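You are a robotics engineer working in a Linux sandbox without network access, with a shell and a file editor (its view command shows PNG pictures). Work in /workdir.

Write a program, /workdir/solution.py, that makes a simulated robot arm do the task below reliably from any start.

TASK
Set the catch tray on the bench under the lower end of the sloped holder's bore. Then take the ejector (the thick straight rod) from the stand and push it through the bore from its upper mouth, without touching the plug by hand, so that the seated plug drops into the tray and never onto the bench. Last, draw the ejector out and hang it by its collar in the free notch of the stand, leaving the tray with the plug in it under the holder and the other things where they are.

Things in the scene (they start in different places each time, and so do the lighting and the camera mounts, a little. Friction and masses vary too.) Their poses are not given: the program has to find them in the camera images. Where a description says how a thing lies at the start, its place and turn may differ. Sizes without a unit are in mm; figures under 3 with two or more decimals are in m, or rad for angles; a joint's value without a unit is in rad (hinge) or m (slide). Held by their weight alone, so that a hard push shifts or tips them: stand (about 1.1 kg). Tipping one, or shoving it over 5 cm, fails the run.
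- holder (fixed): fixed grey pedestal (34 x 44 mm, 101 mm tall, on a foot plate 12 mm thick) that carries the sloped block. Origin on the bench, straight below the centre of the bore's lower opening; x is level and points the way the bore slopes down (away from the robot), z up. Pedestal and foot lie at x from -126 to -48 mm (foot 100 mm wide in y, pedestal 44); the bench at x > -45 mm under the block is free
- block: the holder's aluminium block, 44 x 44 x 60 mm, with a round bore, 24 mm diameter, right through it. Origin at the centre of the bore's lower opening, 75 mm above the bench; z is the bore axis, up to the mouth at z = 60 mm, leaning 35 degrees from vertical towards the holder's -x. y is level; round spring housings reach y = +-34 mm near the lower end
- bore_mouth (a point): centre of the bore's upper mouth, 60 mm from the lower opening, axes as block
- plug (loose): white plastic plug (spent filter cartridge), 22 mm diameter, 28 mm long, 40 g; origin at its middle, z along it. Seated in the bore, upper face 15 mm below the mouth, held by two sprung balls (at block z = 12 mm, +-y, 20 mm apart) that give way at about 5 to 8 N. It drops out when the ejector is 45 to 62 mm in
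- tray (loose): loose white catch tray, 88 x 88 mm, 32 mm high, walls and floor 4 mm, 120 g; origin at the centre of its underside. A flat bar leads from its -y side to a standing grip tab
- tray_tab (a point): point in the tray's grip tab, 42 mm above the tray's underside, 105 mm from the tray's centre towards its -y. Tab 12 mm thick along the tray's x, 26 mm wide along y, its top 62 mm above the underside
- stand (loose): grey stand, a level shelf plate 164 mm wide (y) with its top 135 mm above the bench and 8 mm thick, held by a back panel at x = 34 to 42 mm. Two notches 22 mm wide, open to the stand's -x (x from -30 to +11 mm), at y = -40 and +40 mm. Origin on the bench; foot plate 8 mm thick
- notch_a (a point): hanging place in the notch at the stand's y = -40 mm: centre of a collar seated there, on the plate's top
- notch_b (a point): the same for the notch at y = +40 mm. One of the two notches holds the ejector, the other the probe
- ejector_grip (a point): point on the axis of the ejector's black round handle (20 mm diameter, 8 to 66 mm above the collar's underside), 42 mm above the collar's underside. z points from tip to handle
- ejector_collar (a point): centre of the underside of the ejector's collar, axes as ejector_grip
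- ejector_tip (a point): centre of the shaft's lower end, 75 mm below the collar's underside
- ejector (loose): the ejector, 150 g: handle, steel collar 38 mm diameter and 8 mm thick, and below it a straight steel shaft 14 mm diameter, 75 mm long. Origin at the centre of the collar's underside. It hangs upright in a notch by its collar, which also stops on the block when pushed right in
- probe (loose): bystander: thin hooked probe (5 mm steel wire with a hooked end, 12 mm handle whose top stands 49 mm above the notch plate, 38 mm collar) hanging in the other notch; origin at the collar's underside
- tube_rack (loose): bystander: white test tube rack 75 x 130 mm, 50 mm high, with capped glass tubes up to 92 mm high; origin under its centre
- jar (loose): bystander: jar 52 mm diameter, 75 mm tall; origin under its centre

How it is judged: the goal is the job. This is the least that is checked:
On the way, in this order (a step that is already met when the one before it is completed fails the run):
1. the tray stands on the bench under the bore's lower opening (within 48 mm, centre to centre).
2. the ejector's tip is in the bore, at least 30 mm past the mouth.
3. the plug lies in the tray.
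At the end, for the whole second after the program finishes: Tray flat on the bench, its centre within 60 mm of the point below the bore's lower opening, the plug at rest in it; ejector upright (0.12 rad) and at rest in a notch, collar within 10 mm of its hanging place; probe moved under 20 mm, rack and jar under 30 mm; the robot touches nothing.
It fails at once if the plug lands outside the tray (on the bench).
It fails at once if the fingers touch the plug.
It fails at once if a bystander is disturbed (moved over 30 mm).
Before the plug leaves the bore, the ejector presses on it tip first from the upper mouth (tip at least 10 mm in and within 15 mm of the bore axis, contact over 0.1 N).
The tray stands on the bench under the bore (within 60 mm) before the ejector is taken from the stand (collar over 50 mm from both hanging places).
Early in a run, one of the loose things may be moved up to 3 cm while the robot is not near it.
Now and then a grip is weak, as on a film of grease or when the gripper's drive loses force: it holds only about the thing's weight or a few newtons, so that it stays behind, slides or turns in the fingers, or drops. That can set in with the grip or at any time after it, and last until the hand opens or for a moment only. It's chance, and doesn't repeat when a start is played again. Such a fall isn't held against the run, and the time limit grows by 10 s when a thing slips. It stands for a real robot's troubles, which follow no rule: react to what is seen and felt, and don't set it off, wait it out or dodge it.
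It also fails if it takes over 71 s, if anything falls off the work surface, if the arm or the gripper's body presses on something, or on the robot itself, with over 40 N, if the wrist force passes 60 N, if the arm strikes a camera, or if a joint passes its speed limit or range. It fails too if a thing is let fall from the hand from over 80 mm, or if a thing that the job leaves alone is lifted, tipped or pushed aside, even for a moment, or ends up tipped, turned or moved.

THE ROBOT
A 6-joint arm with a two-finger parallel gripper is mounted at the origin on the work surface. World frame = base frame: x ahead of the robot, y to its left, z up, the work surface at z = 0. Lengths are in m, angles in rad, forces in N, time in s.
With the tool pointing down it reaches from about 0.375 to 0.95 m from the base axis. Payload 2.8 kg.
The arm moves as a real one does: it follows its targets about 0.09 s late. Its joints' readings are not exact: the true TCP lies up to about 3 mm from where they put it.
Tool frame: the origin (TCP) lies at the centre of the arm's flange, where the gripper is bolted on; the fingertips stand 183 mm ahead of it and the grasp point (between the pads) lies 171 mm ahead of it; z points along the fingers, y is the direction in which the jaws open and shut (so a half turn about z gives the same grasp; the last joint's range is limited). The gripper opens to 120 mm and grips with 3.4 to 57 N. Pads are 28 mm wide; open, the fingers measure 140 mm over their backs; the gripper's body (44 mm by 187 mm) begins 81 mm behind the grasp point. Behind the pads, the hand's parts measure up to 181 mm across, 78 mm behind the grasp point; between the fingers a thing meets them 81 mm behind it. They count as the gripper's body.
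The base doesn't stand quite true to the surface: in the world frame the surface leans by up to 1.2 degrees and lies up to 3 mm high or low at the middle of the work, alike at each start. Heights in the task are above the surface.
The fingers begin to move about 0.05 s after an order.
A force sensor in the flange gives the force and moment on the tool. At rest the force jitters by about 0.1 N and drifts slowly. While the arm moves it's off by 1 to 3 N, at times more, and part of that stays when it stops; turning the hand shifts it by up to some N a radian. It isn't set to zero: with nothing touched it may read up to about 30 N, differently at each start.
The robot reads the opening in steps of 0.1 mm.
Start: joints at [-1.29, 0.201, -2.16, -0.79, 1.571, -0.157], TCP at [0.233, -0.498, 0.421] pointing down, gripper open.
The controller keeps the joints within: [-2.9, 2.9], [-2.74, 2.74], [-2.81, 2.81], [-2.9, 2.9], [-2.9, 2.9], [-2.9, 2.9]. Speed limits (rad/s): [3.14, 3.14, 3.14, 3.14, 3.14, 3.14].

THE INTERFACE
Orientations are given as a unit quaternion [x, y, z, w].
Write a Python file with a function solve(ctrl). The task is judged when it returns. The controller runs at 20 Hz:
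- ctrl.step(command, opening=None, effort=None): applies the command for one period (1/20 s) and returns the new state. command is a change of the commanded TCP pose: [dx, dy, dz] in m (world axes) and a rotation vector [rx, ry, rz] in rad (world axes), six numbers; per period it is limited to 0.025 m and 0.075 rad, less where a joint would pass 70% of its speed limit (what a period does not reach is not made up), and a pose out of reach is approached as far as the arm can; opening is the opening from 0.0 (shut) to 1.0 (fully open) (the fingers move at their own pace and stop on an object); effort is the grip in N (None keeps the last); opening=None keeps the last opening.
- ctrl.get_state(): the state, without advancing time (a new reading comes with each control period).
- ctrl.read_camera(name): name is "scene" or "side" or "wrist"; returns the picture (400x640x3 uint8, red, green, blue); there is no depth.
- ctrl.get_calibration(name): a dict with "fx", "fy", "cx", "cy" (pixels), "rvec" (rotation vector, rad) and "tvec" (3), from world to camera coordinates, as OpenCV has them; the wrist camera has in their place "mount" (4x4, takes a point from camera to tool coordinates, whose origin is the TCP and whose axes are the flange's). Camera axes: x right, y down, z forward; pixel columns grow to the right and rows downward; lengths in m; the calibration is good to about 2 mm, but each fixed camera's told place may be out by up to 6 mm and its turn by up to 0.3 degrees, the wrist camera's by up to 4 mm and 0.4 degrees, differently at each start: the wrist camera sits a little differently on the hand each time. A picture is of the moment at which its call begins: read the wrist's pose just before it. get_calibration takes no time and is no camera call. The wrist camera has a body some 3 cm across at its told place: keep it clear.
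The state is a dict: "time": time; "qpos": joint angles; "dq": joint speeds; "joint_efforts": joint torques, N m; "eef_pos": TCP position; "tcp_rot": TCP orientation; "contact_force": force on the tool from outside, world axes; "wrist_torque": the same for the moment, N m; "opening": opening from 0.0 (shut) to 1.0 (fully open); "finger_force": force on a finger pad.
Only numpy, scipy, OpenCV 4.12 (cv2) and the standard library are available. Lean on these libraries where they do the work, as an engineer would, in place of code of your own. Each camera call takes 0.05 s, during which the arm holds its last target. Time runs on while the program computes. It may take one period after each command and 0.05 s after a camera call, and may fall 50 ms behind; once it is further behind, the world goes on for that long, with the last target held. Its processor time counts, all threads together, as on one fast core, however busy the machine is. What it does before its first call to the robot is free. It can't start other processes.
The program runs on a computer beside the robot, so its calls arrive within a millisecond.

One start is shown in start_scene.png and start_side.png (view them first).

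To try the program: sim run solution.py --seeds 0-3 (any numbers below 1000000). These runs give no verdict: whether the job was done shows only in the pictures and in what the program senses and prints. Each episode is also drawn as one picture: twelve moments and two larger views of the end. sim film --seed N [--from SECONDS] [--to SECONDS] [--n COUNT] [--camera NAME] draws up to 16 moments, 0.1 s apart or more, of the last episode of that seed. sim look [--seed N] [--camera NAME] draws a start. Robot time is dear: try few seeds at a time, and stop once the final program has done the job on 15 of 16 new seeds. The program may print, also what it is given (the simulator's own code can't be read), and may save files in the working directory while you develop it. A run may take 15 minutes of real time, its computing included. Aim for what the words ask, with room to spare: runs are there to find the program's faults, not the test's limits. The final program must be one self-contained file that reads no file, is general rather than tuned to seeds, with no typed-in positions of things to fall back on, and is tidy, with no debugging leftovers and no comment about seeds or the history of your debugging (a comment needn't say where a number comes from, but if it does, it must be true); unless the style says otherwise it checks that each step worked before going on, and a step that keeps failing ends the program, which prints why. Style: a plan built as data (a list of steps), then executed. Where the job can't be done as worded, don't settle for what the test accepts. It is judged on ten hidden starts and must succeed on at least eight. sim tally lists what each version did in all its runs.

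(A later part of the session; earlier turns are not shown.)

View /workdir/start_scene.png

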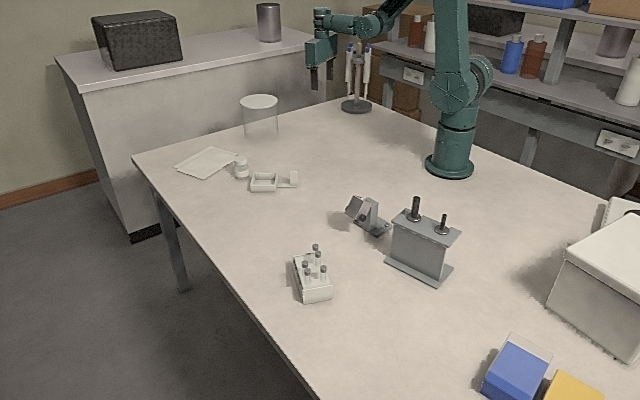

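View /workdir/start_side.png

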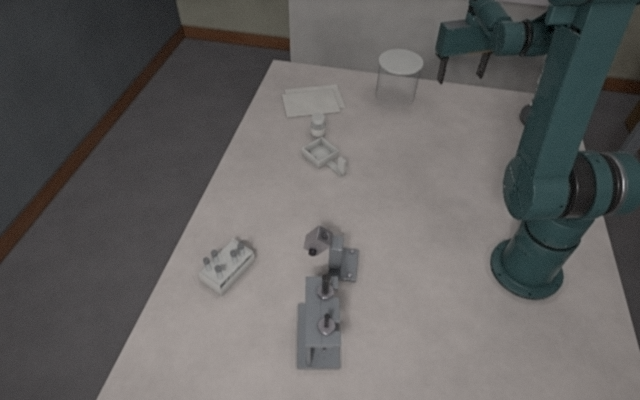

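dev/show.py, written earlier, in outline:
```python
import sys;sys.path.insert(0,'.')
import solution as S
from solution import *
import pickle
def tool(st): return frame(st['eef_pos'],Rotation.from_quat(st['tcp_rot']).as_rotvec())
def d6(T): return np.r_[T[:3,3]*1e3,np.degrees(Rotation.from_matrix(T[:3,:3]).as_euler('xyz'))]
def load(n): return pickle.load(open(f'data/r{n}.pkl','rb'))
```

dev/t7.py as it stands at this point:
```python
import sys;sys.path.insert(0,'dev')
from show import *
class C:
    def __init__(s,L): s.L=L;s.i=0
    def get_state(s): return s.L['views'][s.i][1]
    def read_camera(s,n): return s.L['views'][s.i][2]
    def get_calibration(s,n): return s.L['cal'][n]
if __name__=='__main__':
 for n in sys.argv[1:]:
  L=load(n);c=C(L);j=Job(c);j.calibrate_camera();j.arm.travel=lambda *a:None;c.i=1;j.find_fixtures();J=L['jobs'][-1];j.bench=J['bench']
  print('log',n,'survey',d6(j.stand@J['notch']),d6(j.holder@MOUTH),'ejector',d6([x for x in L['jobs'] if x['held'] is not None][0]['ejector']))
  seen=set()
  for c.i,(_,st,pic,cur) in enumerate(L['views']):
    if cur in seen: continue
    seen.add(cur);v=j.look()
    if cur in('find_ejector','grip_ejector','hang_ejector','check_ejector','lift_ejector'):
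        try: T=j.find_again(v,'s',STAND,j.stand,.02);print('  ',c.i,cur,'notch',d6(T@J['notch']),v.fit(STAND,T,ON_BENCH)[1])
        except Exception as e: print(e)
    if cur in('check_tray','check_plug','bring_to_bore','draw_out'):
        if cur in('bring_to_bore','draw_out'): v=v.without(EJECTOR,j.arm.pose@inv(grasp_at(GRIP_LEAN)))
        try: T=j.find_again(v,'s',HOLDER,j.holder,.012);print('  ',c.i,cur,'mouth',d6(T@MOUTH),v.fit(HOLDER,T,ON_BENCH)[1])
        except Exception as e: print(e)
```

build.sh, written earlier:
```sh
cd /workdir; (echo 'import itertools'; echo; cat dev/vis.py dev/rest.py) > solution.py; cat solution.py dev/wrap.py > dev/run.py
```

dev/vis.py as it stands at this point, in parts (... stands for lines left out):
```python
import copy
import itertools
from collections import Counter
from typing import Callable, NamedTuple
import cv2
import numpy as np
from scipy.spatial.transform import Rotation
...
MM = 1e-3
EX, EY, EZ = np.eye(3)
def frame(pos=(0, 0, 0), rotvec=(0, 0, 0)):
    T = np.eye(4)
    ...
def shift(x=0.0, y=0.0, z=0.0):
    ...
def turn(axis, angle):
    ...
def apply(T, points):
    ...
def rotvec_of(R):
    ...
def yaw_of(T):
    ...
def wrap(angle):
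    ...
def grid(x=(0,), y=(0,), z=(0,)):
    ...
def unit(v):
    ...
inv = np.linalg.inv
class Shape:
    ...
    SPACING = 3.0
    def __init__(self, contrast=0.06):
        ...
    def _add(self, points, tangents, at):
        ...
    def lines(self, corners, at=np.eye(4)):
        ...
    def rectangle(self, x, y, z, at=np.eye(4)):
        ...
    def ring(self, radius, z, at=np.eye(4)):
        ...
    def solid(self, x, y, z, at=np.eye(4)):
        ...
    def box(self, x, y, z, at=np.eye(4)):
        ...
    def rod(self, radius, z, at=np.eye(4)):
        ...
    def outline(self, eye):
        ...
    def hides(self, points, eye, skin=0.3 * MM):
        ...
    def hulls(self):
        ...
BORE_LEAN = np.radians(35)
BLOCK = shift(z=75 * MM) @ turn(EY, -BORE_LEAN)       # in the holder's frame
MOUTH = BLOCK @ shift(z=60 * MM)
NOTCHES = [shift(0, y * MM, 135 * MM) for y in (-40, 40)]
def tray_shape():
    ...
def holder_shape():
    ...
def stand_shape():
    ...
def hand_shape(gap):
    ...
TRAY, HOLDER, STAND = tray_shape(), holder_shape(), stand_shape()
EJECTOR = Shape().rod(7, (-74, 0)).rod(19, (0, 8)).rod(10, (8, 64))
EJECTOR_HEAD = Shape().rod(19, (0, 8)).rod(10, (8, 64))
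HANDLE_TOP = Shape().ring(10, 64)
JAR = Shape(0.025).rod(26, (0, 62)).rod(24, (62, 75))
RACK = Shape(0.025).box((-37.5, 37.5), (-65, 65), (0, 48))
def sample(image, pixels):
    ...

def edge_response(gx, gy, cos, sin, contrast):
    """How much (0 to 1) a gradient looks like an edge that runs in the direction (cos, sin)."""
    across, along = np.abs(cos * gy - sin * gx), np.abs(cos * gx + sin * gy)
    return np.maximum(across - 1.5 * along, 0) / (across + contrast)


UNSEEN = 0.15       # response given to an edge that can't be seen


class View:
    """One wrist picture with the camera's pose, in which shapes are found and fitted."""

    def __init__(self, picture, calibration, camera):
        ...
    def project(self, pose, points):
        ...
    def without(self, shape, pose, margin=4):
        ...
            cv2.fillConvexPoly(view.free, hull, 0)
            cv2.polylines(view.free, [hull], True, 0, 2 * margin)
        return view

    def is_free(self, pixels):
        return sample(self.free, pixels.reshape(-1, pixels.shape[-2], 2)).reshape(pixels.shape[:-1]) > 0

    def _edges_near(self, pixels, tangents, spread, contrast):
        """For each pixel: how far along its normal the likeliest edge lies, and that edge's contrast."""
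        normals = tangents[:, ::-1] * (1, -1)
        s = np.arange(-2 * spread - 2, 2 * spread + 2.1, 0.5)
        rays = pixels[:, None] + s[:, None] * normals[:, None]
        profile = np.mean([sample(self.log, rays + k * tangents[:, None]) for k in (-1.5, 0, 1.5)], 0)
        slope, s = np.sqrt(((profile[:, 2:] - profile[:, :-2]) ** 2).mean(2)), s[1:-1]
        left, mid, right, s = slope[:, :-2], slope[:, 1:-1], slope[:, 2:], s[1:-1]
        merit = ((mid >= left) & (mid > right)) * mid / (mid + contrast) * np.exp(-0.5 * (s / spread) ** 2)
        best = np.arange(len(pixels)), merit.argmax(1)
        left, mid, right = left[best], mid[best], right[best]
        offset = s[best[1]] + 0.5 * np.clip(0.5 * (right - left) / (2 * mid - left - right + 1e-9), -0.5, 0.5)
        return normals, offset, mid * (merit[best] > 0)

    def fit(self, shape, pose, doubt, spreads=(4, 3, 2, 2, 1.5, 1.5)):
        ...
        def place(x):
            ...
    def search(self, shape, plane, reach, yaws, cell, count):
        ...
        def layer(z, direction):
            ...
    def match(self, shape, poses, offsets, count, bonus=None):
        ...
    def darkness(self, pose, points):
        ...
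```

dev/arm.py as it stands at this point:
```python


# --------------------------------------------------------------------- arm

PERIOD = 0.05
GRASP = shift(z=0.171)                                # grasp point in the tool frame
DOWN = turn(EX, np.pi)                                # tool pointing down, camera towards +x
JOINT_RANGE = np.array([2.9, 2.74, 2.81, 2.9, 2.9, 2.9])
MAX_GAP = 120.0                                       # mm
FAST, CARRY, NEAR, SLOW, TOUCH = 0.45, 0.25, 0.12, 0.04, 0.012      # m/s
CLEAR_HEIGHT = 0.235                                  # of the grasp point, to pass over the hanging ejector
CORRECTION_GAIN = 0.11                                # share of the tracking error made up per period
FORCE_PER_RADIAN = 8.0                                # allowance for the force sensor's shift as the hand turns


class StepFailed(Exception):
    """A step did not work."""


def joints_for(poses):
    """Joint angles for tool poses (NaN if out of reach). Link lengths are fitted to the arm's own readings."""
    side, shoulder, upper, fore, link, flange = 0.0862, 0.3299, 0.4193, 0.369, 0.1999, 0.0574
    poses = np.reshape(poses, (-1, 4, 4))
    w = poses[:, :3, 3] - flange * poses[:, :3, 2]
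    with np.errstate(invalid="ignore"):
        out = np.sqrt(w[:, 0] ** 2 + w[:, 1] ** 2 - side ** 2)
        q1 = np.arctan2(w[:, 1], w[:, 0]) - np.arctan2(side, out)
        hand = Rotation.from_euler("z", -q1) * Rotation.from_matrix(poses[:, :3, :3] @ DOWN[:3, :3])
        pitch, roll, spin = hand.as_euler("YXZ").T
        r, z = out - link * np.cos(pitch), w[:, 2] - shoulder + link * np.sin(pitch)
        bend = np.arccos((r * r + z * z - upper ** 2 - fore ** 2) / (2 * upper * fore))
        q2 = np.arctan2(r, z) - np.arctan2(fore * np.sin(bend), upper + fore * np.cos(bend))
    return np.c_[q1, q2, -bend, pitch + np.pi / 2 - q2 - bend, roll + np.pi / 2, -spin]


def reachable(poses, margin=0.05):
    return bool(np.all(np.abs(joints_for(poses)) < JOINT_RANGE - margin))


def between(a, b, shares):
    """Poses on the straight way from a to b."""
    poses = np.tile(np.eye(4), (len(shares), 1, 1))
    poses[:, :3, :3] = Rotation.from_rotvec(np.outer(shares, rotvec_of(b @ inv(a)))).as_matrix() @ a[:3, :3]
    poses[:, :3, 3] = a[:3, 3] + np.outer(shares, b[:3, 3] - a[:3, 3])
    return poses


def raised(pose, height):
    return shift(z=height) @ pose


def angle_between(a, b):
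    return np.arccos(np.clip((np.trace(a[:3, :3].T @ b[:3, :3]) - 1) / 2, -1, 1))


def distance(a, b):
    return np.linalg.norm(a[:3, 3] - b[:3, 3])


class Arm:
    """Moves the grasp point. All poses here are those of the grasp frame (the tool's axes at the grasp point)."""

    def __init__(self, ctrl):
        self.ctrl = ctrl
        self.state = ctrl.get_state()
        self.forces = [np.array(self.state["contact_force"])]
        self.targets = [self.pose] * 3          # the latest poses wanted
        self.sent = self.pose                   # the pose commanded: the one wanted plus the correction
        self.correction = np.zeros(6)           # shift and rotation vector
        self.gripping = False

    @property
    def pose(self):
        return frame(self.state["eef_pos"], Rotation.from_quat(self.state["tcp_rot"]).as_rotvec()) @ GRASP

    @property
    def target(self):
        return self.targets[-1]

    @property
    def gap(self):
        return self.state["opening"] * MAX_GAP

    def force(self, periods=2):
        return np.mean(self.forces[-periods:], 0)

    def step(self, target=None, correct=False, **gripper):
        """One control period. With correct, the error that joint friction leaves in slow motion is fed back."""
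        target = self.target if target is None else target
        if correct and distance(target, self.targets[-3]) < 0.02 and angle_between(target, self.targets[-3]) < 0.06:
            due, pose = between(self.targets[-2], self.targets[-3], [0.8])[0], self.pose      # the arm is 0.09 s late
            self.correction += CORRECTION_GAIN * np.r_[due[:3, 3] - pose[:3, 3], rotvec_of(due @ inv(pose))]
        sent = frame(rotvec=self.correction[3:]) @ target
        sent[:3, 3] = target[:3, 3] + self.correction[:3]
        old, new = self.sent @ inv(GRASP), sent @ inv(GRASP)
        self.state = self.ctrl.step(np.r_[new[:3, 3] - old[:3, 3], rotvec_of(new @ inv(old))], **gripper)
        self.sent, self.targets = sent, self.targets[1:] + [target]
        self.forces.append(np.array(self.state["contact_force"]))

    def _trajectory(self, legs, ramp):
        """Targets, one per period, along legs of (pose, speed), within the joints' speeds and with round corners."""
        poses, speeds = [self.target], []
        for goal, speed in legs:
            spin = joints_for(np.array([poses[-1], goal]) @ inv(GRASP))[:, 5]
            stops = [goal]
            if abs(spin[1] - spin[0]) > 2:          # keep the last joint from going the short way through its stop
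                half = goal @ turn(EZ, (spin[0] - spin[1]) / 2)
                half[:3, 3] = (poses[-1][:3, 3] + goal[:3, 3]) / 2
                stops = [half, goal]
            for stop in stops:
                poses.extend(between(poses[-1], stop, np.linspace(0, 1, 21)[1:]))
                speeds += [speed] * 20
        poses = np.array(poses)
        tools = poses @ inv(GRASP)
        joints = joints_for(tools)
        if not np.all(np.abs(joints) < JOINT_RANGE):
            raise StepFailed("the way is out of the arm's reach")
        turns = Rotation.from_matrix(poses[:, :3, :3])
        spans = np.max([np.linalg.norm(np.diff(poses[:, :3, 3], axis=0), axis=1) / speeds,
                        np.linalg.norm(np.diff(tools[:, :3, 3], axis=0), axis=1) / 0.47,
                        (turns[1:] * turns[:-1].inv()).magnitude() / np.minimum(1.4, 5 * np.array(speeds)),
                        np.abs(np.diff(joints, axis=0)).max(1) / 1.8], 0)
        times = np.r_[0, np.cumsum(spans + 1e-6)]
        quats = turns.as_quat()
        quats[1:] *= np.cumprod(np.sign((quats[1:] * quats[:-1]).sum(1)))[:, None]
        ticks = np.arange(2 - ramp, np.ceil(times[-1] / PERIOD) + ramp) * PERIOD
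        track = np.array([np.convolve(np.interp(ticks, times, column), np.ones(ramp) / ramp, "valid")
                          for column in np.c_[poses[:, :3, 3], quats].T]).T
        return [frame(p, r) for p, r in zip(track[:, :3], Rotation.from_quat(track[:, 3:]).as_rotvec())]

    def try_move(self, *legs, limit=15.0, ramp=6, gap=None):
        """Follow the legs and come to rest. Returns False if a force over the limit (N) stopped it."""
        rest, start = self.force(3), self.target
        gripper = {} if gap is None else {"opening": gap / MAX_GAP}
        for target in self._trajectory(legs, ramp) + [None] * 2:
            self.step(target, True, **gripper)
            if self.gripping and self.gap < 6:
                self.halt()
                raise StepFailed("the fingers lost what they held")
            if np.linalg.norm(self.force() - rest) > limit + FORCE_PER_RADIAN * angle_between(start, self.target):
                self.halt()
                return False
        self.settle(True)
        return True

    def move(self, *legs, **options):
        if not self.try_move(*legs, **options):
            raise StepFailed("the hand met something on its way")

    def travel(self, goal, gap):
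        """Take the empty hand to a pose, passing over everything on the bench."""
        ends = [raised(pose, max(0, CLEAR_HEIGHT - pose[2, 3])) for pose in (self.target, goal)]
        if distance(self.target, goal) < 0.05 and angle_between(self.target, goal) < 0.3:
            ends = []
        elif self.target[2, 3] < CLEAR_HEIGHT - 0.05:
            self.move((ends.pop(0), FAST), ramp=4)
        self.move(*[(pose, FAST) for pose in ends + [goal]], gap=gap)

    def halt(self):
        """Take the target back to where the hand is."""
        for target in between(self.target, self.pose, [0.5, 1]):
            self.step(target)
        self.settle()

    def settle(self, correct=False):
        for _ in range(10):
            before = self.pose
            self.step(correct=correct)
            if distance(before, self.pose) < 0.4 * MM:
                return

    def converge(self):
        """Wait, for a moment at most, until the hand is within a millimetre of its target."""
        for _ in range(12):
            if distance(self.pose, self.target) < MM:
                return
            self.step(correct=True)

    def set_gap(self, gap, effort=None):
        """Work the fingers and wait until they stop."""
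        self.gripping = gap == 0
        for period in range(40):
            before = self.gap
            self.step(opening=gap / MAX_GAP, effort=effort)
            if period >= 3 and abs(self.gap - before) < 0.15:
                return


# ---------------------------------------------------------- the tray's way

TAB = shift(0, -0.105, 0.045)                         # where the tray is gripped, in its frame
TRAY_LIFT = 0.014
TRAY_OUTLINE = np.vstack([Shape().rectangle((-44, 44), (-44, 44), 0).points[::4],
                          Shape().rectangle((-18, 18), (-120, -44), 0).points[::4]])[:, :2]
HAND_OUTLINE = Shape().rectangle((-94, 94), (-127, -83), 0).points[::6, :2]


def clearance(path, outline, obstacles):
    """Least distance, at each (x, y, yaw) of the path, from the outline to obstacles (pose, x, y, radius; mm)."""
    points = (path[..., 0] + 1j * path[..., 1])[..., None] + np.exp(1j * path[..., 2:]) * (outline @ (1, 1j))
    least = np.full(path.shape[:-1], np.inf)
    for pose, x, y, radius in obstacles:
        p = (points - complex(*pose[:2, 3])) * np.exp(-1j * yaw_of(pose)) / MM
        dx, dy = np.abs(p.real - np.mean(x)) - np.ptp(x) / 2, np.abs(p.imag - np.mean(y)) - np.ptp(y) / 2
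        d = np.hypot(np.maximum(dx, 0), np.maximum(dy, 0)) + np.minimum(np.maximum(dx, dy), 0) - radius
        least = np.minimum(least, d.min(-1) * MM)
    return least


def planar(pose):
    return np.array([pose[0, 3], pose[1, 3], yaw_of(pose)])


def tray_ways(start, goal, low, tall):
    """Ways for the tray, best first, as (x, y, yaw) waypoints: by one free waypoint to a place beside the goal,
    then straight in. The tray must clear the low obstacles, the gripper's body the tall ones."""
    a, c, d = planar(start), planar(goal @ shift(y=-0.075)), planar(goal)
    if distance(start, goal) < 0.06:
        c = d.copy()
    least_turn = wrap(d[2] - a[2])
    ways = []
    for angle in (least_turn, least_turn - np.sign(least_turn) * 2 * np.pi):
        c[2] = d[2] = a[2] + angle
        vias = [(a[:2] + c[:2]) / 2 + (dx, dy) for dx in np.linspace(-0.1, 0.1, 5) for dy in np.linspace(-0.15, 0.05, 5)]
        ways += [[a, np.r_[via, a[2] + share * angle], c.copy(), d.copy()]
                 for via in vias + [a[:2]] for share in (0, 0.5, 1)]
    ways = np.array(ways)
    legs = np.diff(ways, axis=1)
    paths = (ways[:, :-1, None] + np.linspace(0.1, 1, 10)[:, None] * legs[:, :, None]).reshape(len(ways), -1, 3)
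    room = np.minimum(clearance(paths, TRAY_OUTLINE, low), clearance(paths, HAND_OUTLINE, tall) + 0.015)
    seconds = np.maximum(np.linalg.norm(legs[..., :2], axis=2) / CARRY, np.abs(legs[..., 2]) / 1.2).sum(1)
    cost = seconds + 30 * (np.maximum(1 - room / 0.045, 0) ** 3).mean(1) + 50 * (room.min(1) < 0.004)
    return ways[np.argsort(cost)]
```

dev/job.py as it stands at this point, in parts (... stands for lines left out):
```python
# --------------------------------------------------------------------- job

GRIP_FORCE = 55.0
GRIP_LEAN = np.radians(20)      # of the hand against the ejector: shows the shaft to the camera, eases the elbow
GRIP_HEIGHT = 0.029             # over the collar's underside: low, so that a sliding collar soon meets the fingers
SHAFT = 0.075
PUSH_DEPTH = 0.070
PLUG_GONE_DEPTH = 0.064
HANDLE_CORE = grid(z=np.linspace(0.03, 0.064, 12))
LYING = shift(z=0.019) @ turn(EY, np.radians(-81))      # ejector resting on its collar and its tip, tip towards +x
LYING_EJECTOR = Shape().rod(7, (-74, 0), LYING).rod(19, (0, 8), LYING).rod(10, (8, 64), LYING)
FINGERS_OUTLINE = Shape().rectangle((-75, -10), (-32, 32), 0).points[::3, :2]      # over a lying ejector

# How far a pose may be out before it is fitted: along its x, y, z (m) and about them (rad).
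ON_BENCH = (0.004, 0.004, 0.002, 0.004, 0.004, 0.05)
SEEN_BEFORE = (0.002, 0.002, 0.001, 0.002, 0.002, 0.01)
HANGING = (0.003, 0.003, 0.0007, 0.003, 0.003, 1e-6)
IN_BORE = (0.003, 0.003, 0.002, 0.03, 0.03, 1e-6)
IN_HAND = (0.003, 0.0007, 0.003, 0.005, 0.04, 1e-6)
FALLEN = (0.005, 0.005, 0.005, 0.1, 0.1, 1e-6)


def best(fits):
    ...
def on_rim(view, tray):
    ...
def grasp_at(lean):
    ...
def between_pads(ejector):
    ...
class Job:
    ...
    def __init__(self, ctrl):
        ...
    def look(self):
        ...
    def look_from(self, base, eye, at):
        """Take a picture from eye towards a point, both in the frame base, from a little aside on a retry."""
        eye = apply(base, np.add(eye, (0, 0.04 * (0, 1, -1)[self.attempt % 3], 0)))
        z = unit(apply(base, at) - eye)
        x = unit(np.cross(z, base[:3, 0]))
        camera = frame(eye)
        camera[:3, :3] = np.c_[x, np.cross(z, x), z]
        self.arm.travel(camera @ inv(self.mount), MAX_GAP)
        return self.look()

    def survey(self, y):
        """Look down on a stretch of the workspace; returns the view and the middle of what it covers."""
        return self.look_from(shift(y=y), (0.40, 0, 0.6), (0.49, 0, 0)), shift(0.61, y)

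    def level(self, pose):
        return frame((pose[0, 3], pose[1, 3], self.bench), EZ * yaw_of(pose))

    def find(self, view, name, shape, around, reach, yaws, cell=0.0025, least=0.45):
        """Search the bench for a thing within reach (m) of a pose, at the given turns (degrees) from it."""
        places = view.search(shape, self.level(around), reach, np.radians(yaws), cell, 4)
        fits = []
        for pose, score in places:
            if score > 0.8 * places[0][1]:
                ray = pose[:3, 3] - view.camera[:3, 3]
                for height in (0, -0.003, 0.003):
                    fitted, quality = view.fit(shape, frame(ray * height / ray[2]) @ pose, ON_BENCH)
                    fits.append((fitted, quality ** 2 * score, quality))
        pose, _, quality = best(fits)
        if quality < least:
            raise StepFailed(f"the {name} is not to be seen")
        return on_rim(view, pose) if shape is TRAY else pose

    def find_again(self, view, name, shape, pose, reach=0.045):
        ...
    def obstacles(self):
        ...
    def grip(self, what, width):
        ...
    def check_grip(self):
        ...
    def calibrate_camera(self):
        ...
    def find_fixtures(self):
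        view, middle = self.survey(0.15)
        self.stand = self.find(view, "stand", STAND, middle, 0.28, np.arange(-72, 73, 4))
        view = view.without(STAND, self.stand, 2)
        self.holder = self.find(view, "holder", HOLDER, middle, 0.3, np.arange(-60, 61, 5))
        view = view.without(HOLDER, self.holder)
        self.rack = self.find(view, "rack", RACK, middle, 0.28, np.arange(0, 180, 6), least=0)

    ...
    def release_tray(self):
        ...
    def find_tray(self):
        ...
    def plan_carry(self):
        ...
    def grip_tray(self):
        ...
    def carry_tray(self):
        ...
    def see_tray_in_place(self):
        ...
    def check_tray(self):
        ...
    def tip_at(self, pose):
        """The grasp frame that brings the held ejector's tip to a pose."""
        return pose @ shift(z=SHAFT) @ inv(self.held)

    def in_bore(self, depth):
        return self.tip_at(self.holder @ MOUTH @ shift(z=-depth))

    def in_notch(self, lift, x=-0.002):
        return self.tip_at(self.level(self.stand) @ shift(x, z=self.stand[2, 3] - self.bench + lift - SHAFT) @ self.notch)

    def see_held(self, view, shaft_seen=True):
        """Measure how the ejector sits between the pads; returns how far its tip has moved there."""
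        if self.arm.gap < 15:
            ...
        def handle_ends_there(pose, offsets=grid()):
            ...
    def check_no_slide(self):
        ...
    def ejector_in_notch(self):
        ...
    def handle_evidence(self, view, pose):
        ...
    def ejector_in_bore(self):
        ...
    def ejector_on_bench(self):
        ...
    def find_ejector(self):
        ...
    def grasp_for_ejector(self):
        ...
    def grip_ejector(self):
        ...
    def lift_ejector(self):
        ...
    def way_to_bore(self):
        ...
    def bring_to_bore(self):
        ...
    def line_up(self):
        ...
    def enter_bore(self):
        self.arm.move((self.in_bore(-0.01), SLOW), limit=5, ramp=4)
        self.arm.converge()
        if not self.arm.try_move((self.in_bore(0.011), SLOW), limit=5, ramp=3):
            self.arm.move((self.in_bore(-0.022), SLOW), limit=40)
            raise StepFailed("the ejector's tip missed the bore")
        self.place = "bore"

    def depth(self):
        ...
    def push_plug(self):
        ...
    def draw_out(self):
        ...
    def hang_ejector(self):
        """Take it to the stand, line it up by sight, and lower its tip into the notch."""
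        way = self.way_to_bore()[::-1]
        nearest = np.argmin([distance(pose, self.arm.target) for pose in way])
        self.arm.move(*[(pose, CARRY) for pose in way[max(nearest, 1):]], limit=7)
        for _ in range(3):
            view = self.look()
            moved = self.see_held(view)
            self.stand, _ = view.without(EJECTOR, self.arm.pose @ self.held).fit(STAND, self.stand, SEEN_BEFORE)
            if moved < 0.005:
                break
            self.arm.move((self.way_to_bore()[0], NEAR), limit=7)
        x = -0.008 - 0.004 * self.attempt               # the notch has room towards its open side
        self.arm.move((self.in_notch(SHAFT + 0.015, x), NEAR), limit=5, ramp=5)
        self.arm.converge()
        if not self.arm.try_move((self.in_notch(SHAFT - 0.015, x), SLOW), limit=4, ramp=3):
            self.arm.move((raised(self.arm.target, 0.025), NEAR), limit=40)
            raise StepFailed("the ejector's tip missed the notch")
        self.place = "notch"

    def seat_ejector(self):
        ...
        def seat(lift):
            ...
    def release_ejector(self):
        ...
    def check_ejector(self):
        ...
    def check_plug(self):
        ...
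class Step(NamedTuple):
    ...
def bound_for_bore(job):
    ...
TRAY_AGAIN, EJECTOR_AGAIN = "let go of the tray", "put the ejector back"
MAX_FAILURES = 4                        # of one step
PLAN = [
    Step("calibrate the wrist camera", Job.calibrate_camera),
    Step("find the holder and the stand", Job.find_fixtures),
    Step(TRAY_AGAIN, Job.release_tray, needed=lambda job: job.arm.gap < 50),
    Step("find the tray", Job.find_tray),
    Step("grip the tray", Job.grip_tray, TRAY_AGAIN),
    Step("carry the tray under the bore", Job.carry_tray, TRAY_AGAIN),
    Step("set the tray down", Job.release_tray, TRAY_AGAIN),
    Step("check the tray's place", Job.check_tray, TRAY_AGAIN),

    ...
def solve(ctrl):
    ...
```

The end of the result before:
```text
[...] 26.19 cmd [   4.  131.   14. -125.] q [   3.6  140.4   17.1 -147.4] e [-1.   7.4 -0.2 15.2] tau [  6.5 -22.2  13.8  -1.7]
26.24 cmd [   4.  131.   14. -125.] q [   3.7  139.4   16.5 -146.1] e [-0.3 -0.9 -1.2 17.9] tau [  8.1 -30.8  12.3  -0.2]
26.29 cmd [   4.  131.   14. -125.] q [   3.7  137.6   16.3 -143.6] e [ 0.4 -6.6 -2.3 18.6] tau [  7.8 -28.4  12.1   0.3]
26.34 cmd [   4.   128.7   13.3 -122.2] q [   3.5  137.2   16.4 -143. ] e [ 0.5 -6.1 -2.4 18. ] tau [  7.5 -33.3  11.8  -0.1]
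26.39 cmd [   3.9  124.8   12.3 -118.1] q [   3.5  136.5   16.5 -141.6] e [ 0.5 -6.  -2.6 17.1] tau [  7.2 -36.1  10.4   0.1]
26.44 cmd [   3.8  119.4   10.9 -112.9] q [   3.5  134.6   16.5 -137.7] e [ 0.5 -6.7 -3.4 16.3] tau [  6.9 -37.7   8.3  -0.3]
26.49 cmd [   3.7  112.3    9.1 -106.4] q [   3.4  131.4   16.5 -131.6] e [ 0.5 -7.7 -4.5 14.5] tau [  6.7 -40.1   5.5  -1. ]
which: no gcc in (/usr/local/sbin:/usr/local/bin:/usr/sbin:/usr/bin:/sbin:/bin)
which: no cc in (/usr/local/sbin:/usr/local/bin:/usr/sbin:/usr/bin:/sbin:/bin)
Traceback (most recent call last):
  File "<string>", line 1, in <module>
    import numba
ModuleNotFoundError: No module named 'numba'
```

```bash
cd /workdir; sim film --seed 4 --from 25.7 --to 26.2 --n 6 --camera wrist; cat > dev/t18.py <<'E'
import sys;sys.path.insert(0,'dev')
from show import *
for n in sys.argv[1:]:
  L=load(n);M=L['marks'];print('log',n,[(m[1][:6],d6(DOWN@J['held'])[[0,2,4]].round(1).tolist()) for m,J in zip(M,L['jobs']) if J['held'] is not None and m[1] in('lift_ejector','bring_to_bore','enter_bore','draw_out','release_ejector')])
  for k,(t,m) in enumerate(M[:-1]):
    if m in('draw_out',):
        J=L['jobs'][k-1];F=J['holder']@MOUTH;St=[s for s in L['states'] if t-.4<s['time']<=M[k+1][0]]
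        T0=np.mean([F[:3,:3].T@s['wrist_torque'] for s in St[:6]],0);out=[]
        for s in St[6::2]:
            E=inv(F)@tool(s)@GRASP@J['held'];p=E[:3,3]-E[:3,2]*E[2,3]/E[2,2];T=F[:3,:3].T@s['wrist_torque']-T0
            if E[2,3]<SHAFT: out.append(f'{p[0]*1e3:.1f},{p[1]*1e3:.1f}:{T[1]/.22:.0f},{T[0]/.22:.0f}')
        print('   ',' '.join(out))
E
python3 dev/t18.py 6 7 8 9 10 11 13 14
```

```text
picture: /workdir/pics/part_1_4.png
log 6 [('lift_e', [10.1, -26.6, -19.9]), ('bring_', [9.0, -27.0, -19.8]), ('enter_', [9.1, -26.6, -19.9]), ('draw_o', [9.5, -26.1, -19.9]), ('releas', [9.6, -24.3, -18.7])]
    -0.0,-0.0:-0,-0 0.1,-0.0:0,0 0.1,-0.0:0,-0 3.0,-0.2:1,0 1.7,1.6:0,0 0.9,1.8:0,-0 0.6,0.2:0,0 -1.3,-1.0:0,-0 -1.1,-1.0:0,0 -3.3,-0.7:-0,-0 -4.5,-0.1:0,0 -1.9,-0.3:0,0 -1.0,-0.2:0,0
log 7 [('lift_e', [9.5, -27.1, -19.9]), ('bring_', [8.6, -27.2, -19.9]), ('enter_', [8.4, -27.9, -19.9]), ('draw_o', [8.6, -27.6, -19.8]), ('releas', [8.0, -27.7, -19.2])]
    -0.1,0.0:0,0 0.0,0.0:-0,0 -0.0,0.0:0,0 2.0,0.2:2,0 1.8,-0.9:1,0 1.8,-1.1:0,-0 1.7,-0.1:0,0 -0.5,0.1:0,0 -0.6,0.5:0,0 -3.7,0.0:0,0 -4.7,0.0:0,0 -2.5,0.3:0,0 -1.3,0.3:0,0
log 8 [('lift_e', [9.2, -25.1, -20.0]), ('bring_', [8.5, -25.0, -20.0]), ('enter_', [9.2, -23.1, -19.8]), ('draw_o', [9.3, -22.7, -19.7]), ('releas', [8.9, -22.7, -19.1])]
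    -0.0,-0.0:-0,0 0.0,-0.2:-0,0 -0.0,-0.2:0,0 3.6,-0.3:-0,-0 1.5,0.4:0,0 0.5,1.3:0,0 0.4,1.6:0,0 -0.8,0.2:0,0 -0.5,-0.7:0,0 -0.6,-1.0:-0,-0 -4.8,-0.8:0,0 -2.9,-0.5:-0,0 -1.5,-0.3:0,0 -0.7,-0.2:-0,0
log 9 [('lift_e', [10.4, -26.4, -20.0]), ('bring_', [10.0, -24.9, -20.0]), ('enter_', [10.5, -23.1, -19.5]), ('draw_o', [10.4, -23.3, -19.5]), ('releas', [10.3, -23.2, -19.0])]
    -0.1,-0.1:0,-0 0.0,-0.1:-0,0 -0.1,-0.1:0,0 3.4,-0.2:-1,0 2.2,0.3:-0,-0 1.5,1.0:-0,0 1.5,1.4:-0,0 -0.1,1.4:0,0 -0.2,-0.1:0,0 -2.8,-0.8:-0,-0 -3.1,-0.8:0,0 -1.0,-0.7:-0,0 -0.3,-0.6:-0,0
log 10 [('lift_e', [10.1, -26.8, -19.9]), ('bring_', [10.9, -23.4, -19.9]), ('enter_', [11.1, -23.1, -19.6]), ('draw_o', [11.3, -22.9, -19.6]), ('releas', [10.8, -23.2, -19.2])]
    -0.0,0.0:0,0 0.1,0.1:-0,-0 -0.0,0.0:0,0 4.0,0.3:1,-0 2.4,-1.5:0,-0 1.5,-1.0:0,-0 1.0,0.3:0,-0 -0.6,0.3:0,-0 -0.7,0.5:0,-0 -3.4,-0.1:-0,-0 -3.6,-0.0:0,-0 -1.7,0.3:0,0 -1.0,0.3:0,-0
log 11 [('lift_e', [10.5, -26.2, -20.0]), ('bring_', [10.1, -25.7, -20.0]), ('enter_', [10.6, -23.2, -19.6]), ('enter_', [6.2, -27.2, -11.3]), ('draw_o', [6.2, -27.3, -11.4]), ('releas', [6.2, -26.9, -10.9])]
    0.1,-0.6:0,-0 0.1,-0.6:0,0 0.2,-0.6:0,0 3.4,-0.7:-0,0 1.3,-0.6:0,0 0.8,-0.5:0,-0 0.9,-0.4:-0,-0 -0.1,0.1:0,0 -0.1,0.7:-0,0 -2.7,0.7:0,-0 -2.8,0.9:0,0 -1.7,1.0:-0,0 -1.1,1.1:0,0
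log 13 [('lift_e', [9.5, -26.2, -20.0]), ('bring_', [8.4, -26.3, -20.0]), ('enter_', [8.3, -26.4, -19.7]), ('draw_o', [8.5, -25.9, -19.9]), ('releas', [8.6, -24.1, -18.7])]
    -0.1,0.0:-0,-0 0.0,0.0:-0,0 0.1,-0.0:0,0 2.5,-0.1:0,-0 2.0,1.5:-0,0 1.0,1.2:-0,-0 0.5,-0.0:-0,-0 -0.9,-0.8:0,-0 -0.8,-0.9:-0,0 -3.9,-0.4:0,-0 -4.1,0.0:-0,0 -2.8,-0.0:-0,-0 -2.2,-0.1:-0,-0
log 14 [('lift_e', [10.4, -25.8, -20.0]), ('bring_', [8.9, -26.4, -20.0]), ('enter_', [10.7, -28.0, -20.1]), ('draw_o', [11.1, -27.5, -20.2]), ('releas', [11.0, -27.3, -19.2])]
    -0.0,0.0:-0,0 0.0,0.0:-0,0 -0.0,0.0:0,0 3.4,-0.1:-0,-0 1.5,1.3:0,0 0.8,2.0:0,-0 0.7,0.7:0,-0 -1.0,-0.5:0,0 -0.7,-1.0:-0,0 -0.9,-0.9:-1,0 -5.2,-0.3:0,0 -2.7,-0.3:-0,-0 -1.5,-0.3:-0,0 -1.0,-0.2:-0,-0
```

View /workdir/pics/part_1_4.png

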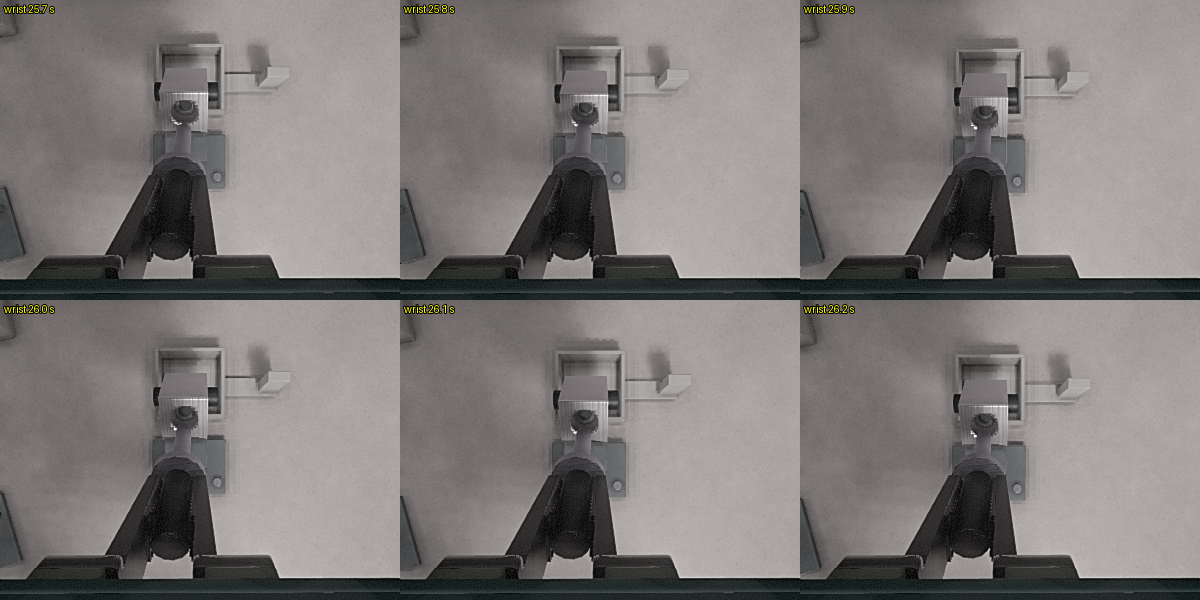

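```bash
cd /workdir; cat > dev/t19.py <<'E'
import sys;sys.path.insert(0,'dev')
from show import *
L=load(11);k=[m[1] for m in L['marks']].index('enter_bore');J=L['jobs'][k];F=J['holder']@MOUTH
St=[s for s in L['states'] if 25.7<s['time']<26.5]
f0=np.mean([s['contact_force'] for s in St[:6]],0);m0=np.mean([s['wrist_torque'] for s in St[:6]],0)
for s in St:
    R=F[:3,:3].T;f=R@(s['contact_force']-f0);m=R@(s['wrist_torque']-m0);T=inv(F)@tool(s);o=T[:3,3]
    p=o+np.cross(f,m)/(f@f);p=p-f*p[2]/f[2]
    print(round(s['time'],2),(T@GRASP@J['held']@shift(z=-SHAFT))[:3,3]*1e3,'F',f,'line hits face at',p*1e3 if f@f>50 else '',round(s['finger_force']),round(s['opening']*120,1))
for n in (6,7,8,9,10,11,13,14):
    L=load(n);k=[m[1] for m in L['marks']].index('release_ejector');J=L['jobs'][k];J0=L['jobs'][[m[1] for m in L['marks']].index('lift_ejector')]
    s=[s for s in L['states'] if s['time']>L['marks'][k][0] and s['opening']<.17][-2]
    print(n,[(inv(J['stand']@J['notch'])@tool(s)@GRASP@h)[:3,3]*1e3 for h in(J['held'],J0['held'])],'start',(inv(J0['stand']@J['notch'])@J0['ejector'])[:3,3]*1e3,'stand z',J0['stand'][2,3].round(4),J['stand'][2,3].round(4),'holder z',J['holder'][2,3].round(4))
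E
python3 dev/t19.py
```

```text
25.74 [0.2 0.5 9.6] F [-0.3 -0.1 -0.7] line hits face at  55 19.1
25.79 [1.4 0.5 9.7] F [-0.9 -0.  -0.6] line hits face at  55 19.1
25.84 [3.9 0.6 9.4] F [ 0.5 -0.1  0.3] line hits face at  55 19.1
25.89 [4.4 0.3 7.6] F [ 1.2 -0.4  0.4] line hits face at  55 19.1
25.94 [3.4 0.5 5.2] F [-0.   0.8 -0.2] line hits face at  55 19.1
25.99 [2.4 0.3 2.6] F [-0.5 -0.1  0.7] line hits face at  55 19.1
26.04 [1.5 0.5 0.1] F [ 0.4  0.2 -0.5] line hits face at  55 19.1
26.09 [ 3.1  0.4 -1.2] F [-0.  -0.3 25.5] line hits face at [-23.4   5.    0. ] 55 19.1
26.14 [ 6.2  0.5 -1.8] F [ 1.5  0.8 44. ] line hits face at [-20.3  -3.8   0. ] 55 19.1
26.19 [ 7.7  0.4 -2.2] F [ 2.2  0.  36.4] line hits face at [-27.7   2.9   0. ] 55 19.1
26.24 [ 7.3  0.5 -2. ] F [ 1.2  0.2 27.5] line hits face at [-18.9   0.4   0. ] 55 19.1
26.29 [ 7.   0.4 -1.8] F [-1.   0.1 13. ] line hits face at [-19.4   0.1   0. ] 55 19.1
26.34 [ 7.   0.4 -1.7] F [-1.2  0.3 13.7] line hits face at [-15.8  -0.6   0. ] 55 19.1
26.39 [ 6.8  0.4 -1.7] F [-1.2  0.1 13.2] line hits face at [-6.7  4.   0. ] 55 19.1
26.44 [ 6.3  0.4 -1.6] F [-0.8 -0.1  9.1] line hits face at [-13.9   5.6   0. ] 55 19.1
26.49 [ 5.4  0.4 -1.3] F [-1.7  0.1  2.6] line hits face at  55 19.1
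6 [array([ 1.5, -0.7, -0.1]), array([ 1.2, -0.7, -2.5])] start [-2.2  0.9 -1.6] stand z -0.005 -0.0042 holder z -0.0032
7 [array([ 0.1, -1.4, -2.7]), array([ 1.7, -1.4, -2.6])] start [-2.8  1.2 -1.6] stand z -0.0044 -0.0035 holder z -0.0019
8 [array([ 0.7, -0.7,  1.5]), array([ 0.2, -0.7, -1. ])] start [-2.5  0.9 -1.5] stand z -0.0056 -0.0059 holder z -0.0027
9 [array([ 0.6, -0.6,  1.3]), array([-0.4, -0.6, -1.8])] start [-2.2  0.9 -1.4] stand z -0.0045 -0.0045 holder z -0.0015
10 [array([ 1.6, -0.2,  1.3]), array([-0.3, -0.2, -1.9])] start [-2.2  1.  -1.4] stand z -0.0045 -0.0048 holder z -0.0027
11 [array([ 1.4,  0.1, -0.8]), array([ 5.8,  0.1, -0.9])] start [-2.4  0.9 -1.4] stand z -0.0038 -0.0034 holder z -0.0006
13 [array([ 1.1, -0.1, -0.1]), array([ 1.3, -0.1, -2.4])] start [-1.8  0.9 -1.2] stand z -0.0043 -0.0031 holder z -0.0008
14 [array([ 1.9, -0.5, -0.7]), array([ 1.9, -0.5,  0.9])] start [-1.7  0.8 -1.5] stand z -0.0047 -0.0037 holder z -0.0027
```

```bash
cd /workdir; python3 - <<'E'
s=open('dev/vis.py').read()
s=s.replace("UNSEEN = 0.15 ","UNSEEN = 0.08 ")
s=s.replace('''    def _edges_near''','''    def coverage(self, shape, pose):
        """The share of a shape's outline that lies in the usable part of the picture."""
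        return self.is_free(self.project(pose, shape.outline((inv(pose) @ self.camera)[:3, 3])[0])).mean()

    def _edges_near''')
open('dev/vis.py','w').write(s)
r=open('dev/arm.py').read()
a=r.index("    def converge");b=r.index("    def set_gap");r=r[:a]+r[b:]
r=r.replace("FAST, CARRY, NEAR, SLOW, TOUCH = 0.45, 0.25, 0.12, 0.04, 0.012      # m/s","FAST, CARRY, NEAR, SLOW, ENTER, TOUCH = 0.45, 0.25, 0.12, 0.04, 0.024, 0.012      # m/s")
r=r.replace('''        for target in between(self.target, self.pose, [0.5, 1]):
            self.step(target)
''','''        here = self.pose
        steps = 1 + int(distance(self.target, here) / 0.012 + angle_between(self.target, here) / 0.05)
        for target in between(self.target, here, np.arange(1, steps + 1) / steps):
            self.step(target)
''')
r=r.replace('''            if np.linalg.norm(self.force() - rest) > limit + FORCE_PER_RADIAN * angle_between(start, self.target):''','''            allowed = limit + FORCE_PER_RADIAN * angle_between(start, self.target)
            if max(np.linalg.norm(self.force(2) - rest), np.linalg.norm(self.force(1) - rest) - 3) > allowed:''').replace("def force(self, periods=2)","def force(self, periods)")
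open('dev/arm.py','w').write(r)
j=open('dev/job.py').read()
j=j.replace("        self.arm.converge()\n","")
a=j.index("        places = view.search(shape, self.level");b=j.index("        if quality < least")
j=j[:a]+'''        def fitted(pose, height=0.0):
            ray = pose[:3, 3] - view.camera[:3, 3]
            pose, quality = view.fit(shape, frame(ray * height / ray[2]) @ pose, ON_BENCH)
            return pose, quality * np.sqrt(view.coverage(shape, pose))

        places = view.search(shape, self.level(around), reach, np.radians(yaws), cell, 8)
        fits = [(*fitted(pose), pose, score) for pose, score in places if score > 0.7 * places[0][1]]
        pose, quality, start, _ = max(fits, key=lambda fit: fit[1] ** 2 * fit[3])
        pose, quality = best([(pose, quality), fitted(start, -0.003), fitted(start, 0.003)])
'''+j[b:]
j=j.replace("least=0.45","least=0.4")
j=j.replace("-0.022","-BEFORE_MOUTH").replace("PUSH_DEPTH = ","BEFORE_MOUTH = 0.018\nPUSH_DEPTH = ",1)
j=j.replace('''        self.arm.move((self.in_bore(-0.01), SLOW), limit=5, ramp=4)
        if not self.arm.try_move((self.in_bore(0.011), SLOW), limit=5, ramp=3):''','''        legs = (self.in_bore(-0.005), SLOW), (self.in_bore(0.006), ENTER), (self.in_bore(0.011), SLOW)
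        if not self.arm.try_move(*legs, limit=5, ramp=4):''')
j=j.replace("self.arm.try_move((self.in_notch(SHAFT - 0.015, x), SLOW), limit=4, ramp=3)","self.arm.try_move(*legs, limit=4, ramp=3)")
j=j.replace('''limit=5, ramp=5)
''','''limit=5, ramp=5)
        legs = [(self.in_notch(SHAFT + height, x), speed) for height, speed in ((0.005, SLOW), (-0.005, ENTER), (-0.012, SLOW))]
''')
j=j.replace("def in_notch(self, lift, x=-0.002)","def in_notch(self, lift, x=-0.003)").replace("HANGING = (0.003, 0.003, 0.0007,","HANGING = (0.003, 0.003, 0.0002,")
j=j.replace("self.survey(0.15)","self.survey(0.13)")
open('dev/job.py','w').write(j)
E
sh dev/build.sh; cat > dev/t20.py <<'E'
import sys;sys.path.insert(0,'dev')
from t7 import *
import time
_s=View.search;_find=Job.find
def find(self,view,name,shape,around,reach,yaws,*a,**k):
    got=[]
    def s(*a): got[:]=_s(*a);return got
    View.search=s;t=time.process_time();T=_find(self,view,name,shape,around,reach,yaws,*a,**k);t=time.process_time()-t;View.search=_s
    R=[]
    for p,sc in got:
        P,q=view.fit(shape,p,ON_BENCH);q*=np.sqrt(view.coverage(shape,P));R.append((distance(P,T)<.012 and angle_between(P,T)<.2,sc,q,q*q*sc))
    g=max([r for r in R if r[0]],key=lambda r:r[3]);b=max([r for r in R if not r[0]]+[(0,0,0,0)],key=lambda r:r[3])
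    print(f'  {name} {d6(T)[[0,1,5]].round().astype(int)} s{g[1]:.2f}/{b[1]:.2f} q{g[2]:.2f}/{b[2]:.2f}',end='');return T
Job.find=find
for n in sys.argv[1:]:
    L=load(n);c=C(L);j=Job(c);j.calibrate_camera();j.arm.travel=lambda *a:None;c.i=1;print(n,end='');j.find_fixtures();c.i=2;j.find_tray();print([d6(x)[:2].round() for x in j.jars])
E
python3 dev/t20.py 0 1 2 3 4 5 6 7 8 9 10 11 12 13 14
```

```text
0  stand [493 276  -7] s0.18/0.14 q0.71/0.45  holder [572  67 -17] s0.29/0.23 q0.76/0.53  rack [768 185  15] s0.38/0.33 q0.83/0.63  tray [ 596 -257    7] s0.46/0.31 q0.88/0.49[array([ 734., -396.])]
1  stand [544 256   9] s0.25/0.17 q0.74/0.44  holder [597  53 -14] s0.36/0.22 q0.84/0.50  rack [769 138 149] s0.43/0.34 q0.66/0.60  tray [ 559 -286  129] s0.45/0.33 q0.73/0.52[array([ 692., -410.])]
2  stand [421 294   0] s0.20/0.17 q0.56/0.39  holder [545 -65 -14] s0.28/0.24 q0.77/0.57  rack [727 214  -1] s0.41/0.31 q0.77/0.58  tray [ 449 -236   98] s0.42/0.36 q0.88/0.48[array([ 712., -396.])]
3  stand [559 383   9] s0.27/0.19 q0.69/0.45  holder [600  45   2] s0.39/0.22 q0.85/0.55  rack [739 189 158] s0.37/0.31 q0.67/0.63  tray [ 443 -208   61] s0.54/0.37 q0.99/0.54[array([ 744., -404.]), array([ 706., -392.])]
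4  stand [568 304   4] s0.31/0.20 q0.74/0.47  holder [671  76  15] s0.34/0.21 q0.72/0.50  rack [790 150 176] s0.35/0.32 q0.62/0.64  tray [ 492 -392   44] s0.36/0.25 q0.79/0.68[array([ 748., -364.])]
5  stand [424 293   1] s0.21/0.16 q0.63/0.40  holder [545 -65 -14] s0.29/0.25 q0.77/0.56  rack [724 215  -1] s0.43/0.30 q0.73/0.62  tray [ 448 -236   98] s0.42/0.36 q0.78/0.52[array([ 712., -396.])]
6  stand [568 304   4] s0.31/0.20 q0.74/0.45  holder [672  76  15] s0.35/0.21 q0.75/0.48  rack [791 150  -3] s0.35/0.27 q0.59/0.62  tray [ 491 -392   44] s0.36/0.25 q0.84/0.67[array([ 748., -362.])]
7  stand [544 256   9] s0.26/0.18 q0.79/0.47  holder [597  53 -14] s0.35/0.25 q0.82/0.51  rack [772 138 149] s0.44/0.31 q0.62/0.58  tray [ 560 -287  129] s0.44/0.29 q0.69/0.52[array([ 692., -410.])]
8  stand [558 382   9] s0.27/0.19 q0.73/0.42  holder [600  45   2] s0.37/0.22 q0.88/0.52  rack [741 189 159] s0.39/0.32 q0.67/0.67  tray [ 443 -208   61] s0.53/0.32 q0.98/0.66[array([ 750., -406.])]
9  stand [553 218  -7] s0.26/0.14 q0.79/0.47  holder [656 -34  -5] s0.36/0.21 q0.77/0.52  rack [776 160   1] s0.35/0.29 q0.54/0.49  tray [ 482 -360  147] s0.46/0.35 q0.68/0.56[array([ 668., -402.])]
10  stand [482 364  11] s0.30/0.18 q0.77/0.49  holder [601 129  -9] s0.38/0.22 q0.83/0.52  rack [770 132 178] s0.36/0.28 q0.68/0.68  tray [ 404 -355  119] s0.49/0.34 q0.87/0.54[array([ 692., -416.]), array([ 644., -408.])]
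11  stand [424 294   1] s0.21/0.16 q0.59/0.39  holder [545 -66 -14] s0.29/0.25 q0.76/0.52  rack [724 214  -1] s0.43/0.32 q0.70/0.59  tray [ 448 -236   98] s0.42/0.36 q0.89/0.56[array([ 712., -396.])]
12  stand [573 313  17] s0.34/0.19 q0.76/0.47  holder [551 -84  -8] s0.28/0.22 q0.78/0.57  rack [761 171  10] s0.41/0.35 q0.81/0.68  tray [ 532 -275  -78] s0.49/0.31 q0.80/0.58[array([ 710., -388.])]
13  stand [478 319   2] s0.29/0.21 q0.90/0.57  holder [562   3  10] s0.37/0.24 q0.86/0.58  rack [728 128  -3] s0.40/0.30 q0.61/0.55  tray [ 613 -337  -56] s0.50/0.37 q0.87/0.65[array([ 708., -388.])]
14  stand [564 370  10] s0.24/0.15 q0.71/0.47  holder [648  41   8] s0.30/0.22 q0.79/0.53  rack [773 197  18] s0.38/0.33 q0.80/0.65  tray [ 409 -310  -74] s0.47/0.35 q0.90/0.56[array([ 662., -424.])]
```

```bash
cd /workdir; python3 - <<'E'
j=open('dev/job.py').read()
j=j.replace("np.radians(yaws), cell, 8)","np.radians(yaws), cell, 14 if reach > 0.1 else 5)")
j=j.replace("np.arange(-60, 61, 5))","np.arange(-60, 61, 4), least=0.63)")
j=j.replace("0.04 * (0, 1, -1)[self.attempt % 3]","0.05 * (0, -1, 1)[self.attempt % 3]")
open('dev/job.py','w').write(j)
E
sh dev/build.sh; sim run dev/run.py --seeds 5; sim run dev/run.py --seeds 10-16
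```

```text
seed 5: ran (78.38 s, 2.88 s of it while the program computed)
  peaks (forces smoothed over 0.04 s; joint_speed as a share of its limit): {'wrist_N': 46.78, 'joint_speed': 0.58}
  printed:
    21.6 s, lift the ejector: the ejector slides in the fingers
    28.8 s, lift the ejector: the ejector slides in the fingers
    44.0 s, draw the ejector out: the ejector slides in the fingers
    58.8 s, leave it hanging: the ejector stuck before its collar came to rest
    63.4 s, let go of the ejector: the ejector stuck before its collar came to rest
    68.0 s, let go of the ejector: the ejector stuck before its collar came to rest
    72.5 s, let go of the ejector: the ejector stuck before its collar came to rest
    77.1 s, let go of the ejector: the ejector stuck before its collar came to rest
    Giving up: 'let go of the ejector' failed 4 times.
    log 15 calibrate_camera@0 find_fixtures@0 find_tray@4 grip_tray@5 carry_tray@9 release_tray@11 check_tray@14 find_ejector@17 grip_ejector@19 lift_ejector@21 release_ejector@22 find_ejector@25 grip_ejector@26 lift_ejector@28 release_ejector@29 find_ejector@32 grip_ejector@33 lift_ejector@36 bring_to_bore@38 line_up@40 enter_bore@40 push_plug@41 draw_out@43 release_ejector@44 find_ejector@47 grip_ejector@48 draw_out@50 hang_ejector@52 release_ejector@58 hang_ejector@59 release_ejector@62 hang_ejector@63 release_ejector@67 hang_ejector@68 release_ejector@71 hang_ejector@72 release_ejector@76
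seed 5 drawn, picture: /workdir/pics/film_22_5.png
1 run
seed 10: ran (38.93 s, 1.98 s of it while the program computed)
  peaks (forces smoothed over 0.04 s; joint_speed as a share of its limit): {'wrist_N': 10.16, 'joint_speed': 0.58}
  printed:
    Done: the plug is in the tray and the ejector hangs in its notch.
    log 17 
seed 11: ran (39.39 s, 2.09 s of it while the program computed)
  peaks (forces smoothed over 0.04 s; joint_speed as a share of its limit): {'wrist_N': 6.29, 'joint_speed': 0.5}
  printed:
    Done: the plug is in the tray and the ejector hangs in its notch.
    log 19 
seed 12: ran (40.57 s, 2.67 s of it while the program computed)
  peaks (forces smoothed over 0.04 s; joint_speed as a share of its limit): {'wrist_N': 10.73, 'joint_speed': 0.51}
  printed:
    Done: the plug is in the tray and the ejector hangs in its notch.
    log 18 
seed 13: ran (39.48 s, 1.88 s of it while the program computed)
  peaks (forces smoothed over 0.04 s; joint_speed as a share of its limit): {'wrist_N': 4.37, 'joint_speed': 0.56}
  printed:
    Done: the plug is in the tray and the ejector hangs in its notch.
    log 16 
seed 14: ran (40.27 s, 2.17 s of it while the program computed)
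  peaks (forces smoothed over 0.04 s; joint_speed as a share of its limit): {'wrist_N': 9.34, 'joint_speed': 0.5}
  printed:
    Done: the plug is in the tray and the ejector hangs in its notch.
    log 20 
seed 15: ran (54.73 s, 2.98 s of it while the program computed)
  peaks (forces smoothed over 0.04 s; joint_speed as a share of its limit): {'wrist_N': 18.91, 'joint_speed': 0.51}
  printed:
    15.8 s, check the tray's place: the tray is not under the bore
    33.5 s, lift the ejector: the hand met something on its way
    39.9 s, lift the ejector: the hand met something on its way
    45.7 s, lift the ejector: the hand met something on its way
    48.2 s, let go of the ejector: the hand met something on its way
    53.4 s, lift the ejector: the hand met something on its way
    Giving up: 'lift the ejector' failed 4 times.
    log 22 calibrate_camera@0 find_fixtures@0 find_tray@3 grip_tray@5 carry_tray@9 release_tray@11 check_tray@13 find_tray@16 grip_tray@18 carry_tray@22 release_tray@24 check_tray@26 find_ejector@29 grip_ejector@31 lift_ejector@33 release_ejector@33 find_ejector@36 grip_ejector@37 lift_ejector@39 release_ejector@40 find_ejector@42 grip_ejector@43 lift_ejector@45 release_ejector@46 find_ejector@48 grip_ejector@50 lift_ejector@53
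seed 16: ran (41.31 s, 3.11 s of it while the program computed)
  peaks (forces smoothed over 0.04 s; joint_speed as a share of its limit): {'wrist_N': 5.53, 'joint_speed': 0.5}
  printed:
    Done: the plug is in the tray and the ejector hangs in its notch.
    log 21 
seed 10 drawn, picture: /workdir/pics/film_29_10.png
seed 11 drawn, picture: /workdir/pics/film_29_11.png
seed 12 drawn, picture: /workdir/pics/film_29_12.png
seed 13 drawn, picture: /workdir/pics/film_29_13.png
seed 14 drawn, picture: /workdir/pics/film_29_14.png
seed 15 drawn, picture: /workdir/pics/film_29_15.png
seed 16 drawn, picture: /workdir/pics/film_29_16.png
7 run
```

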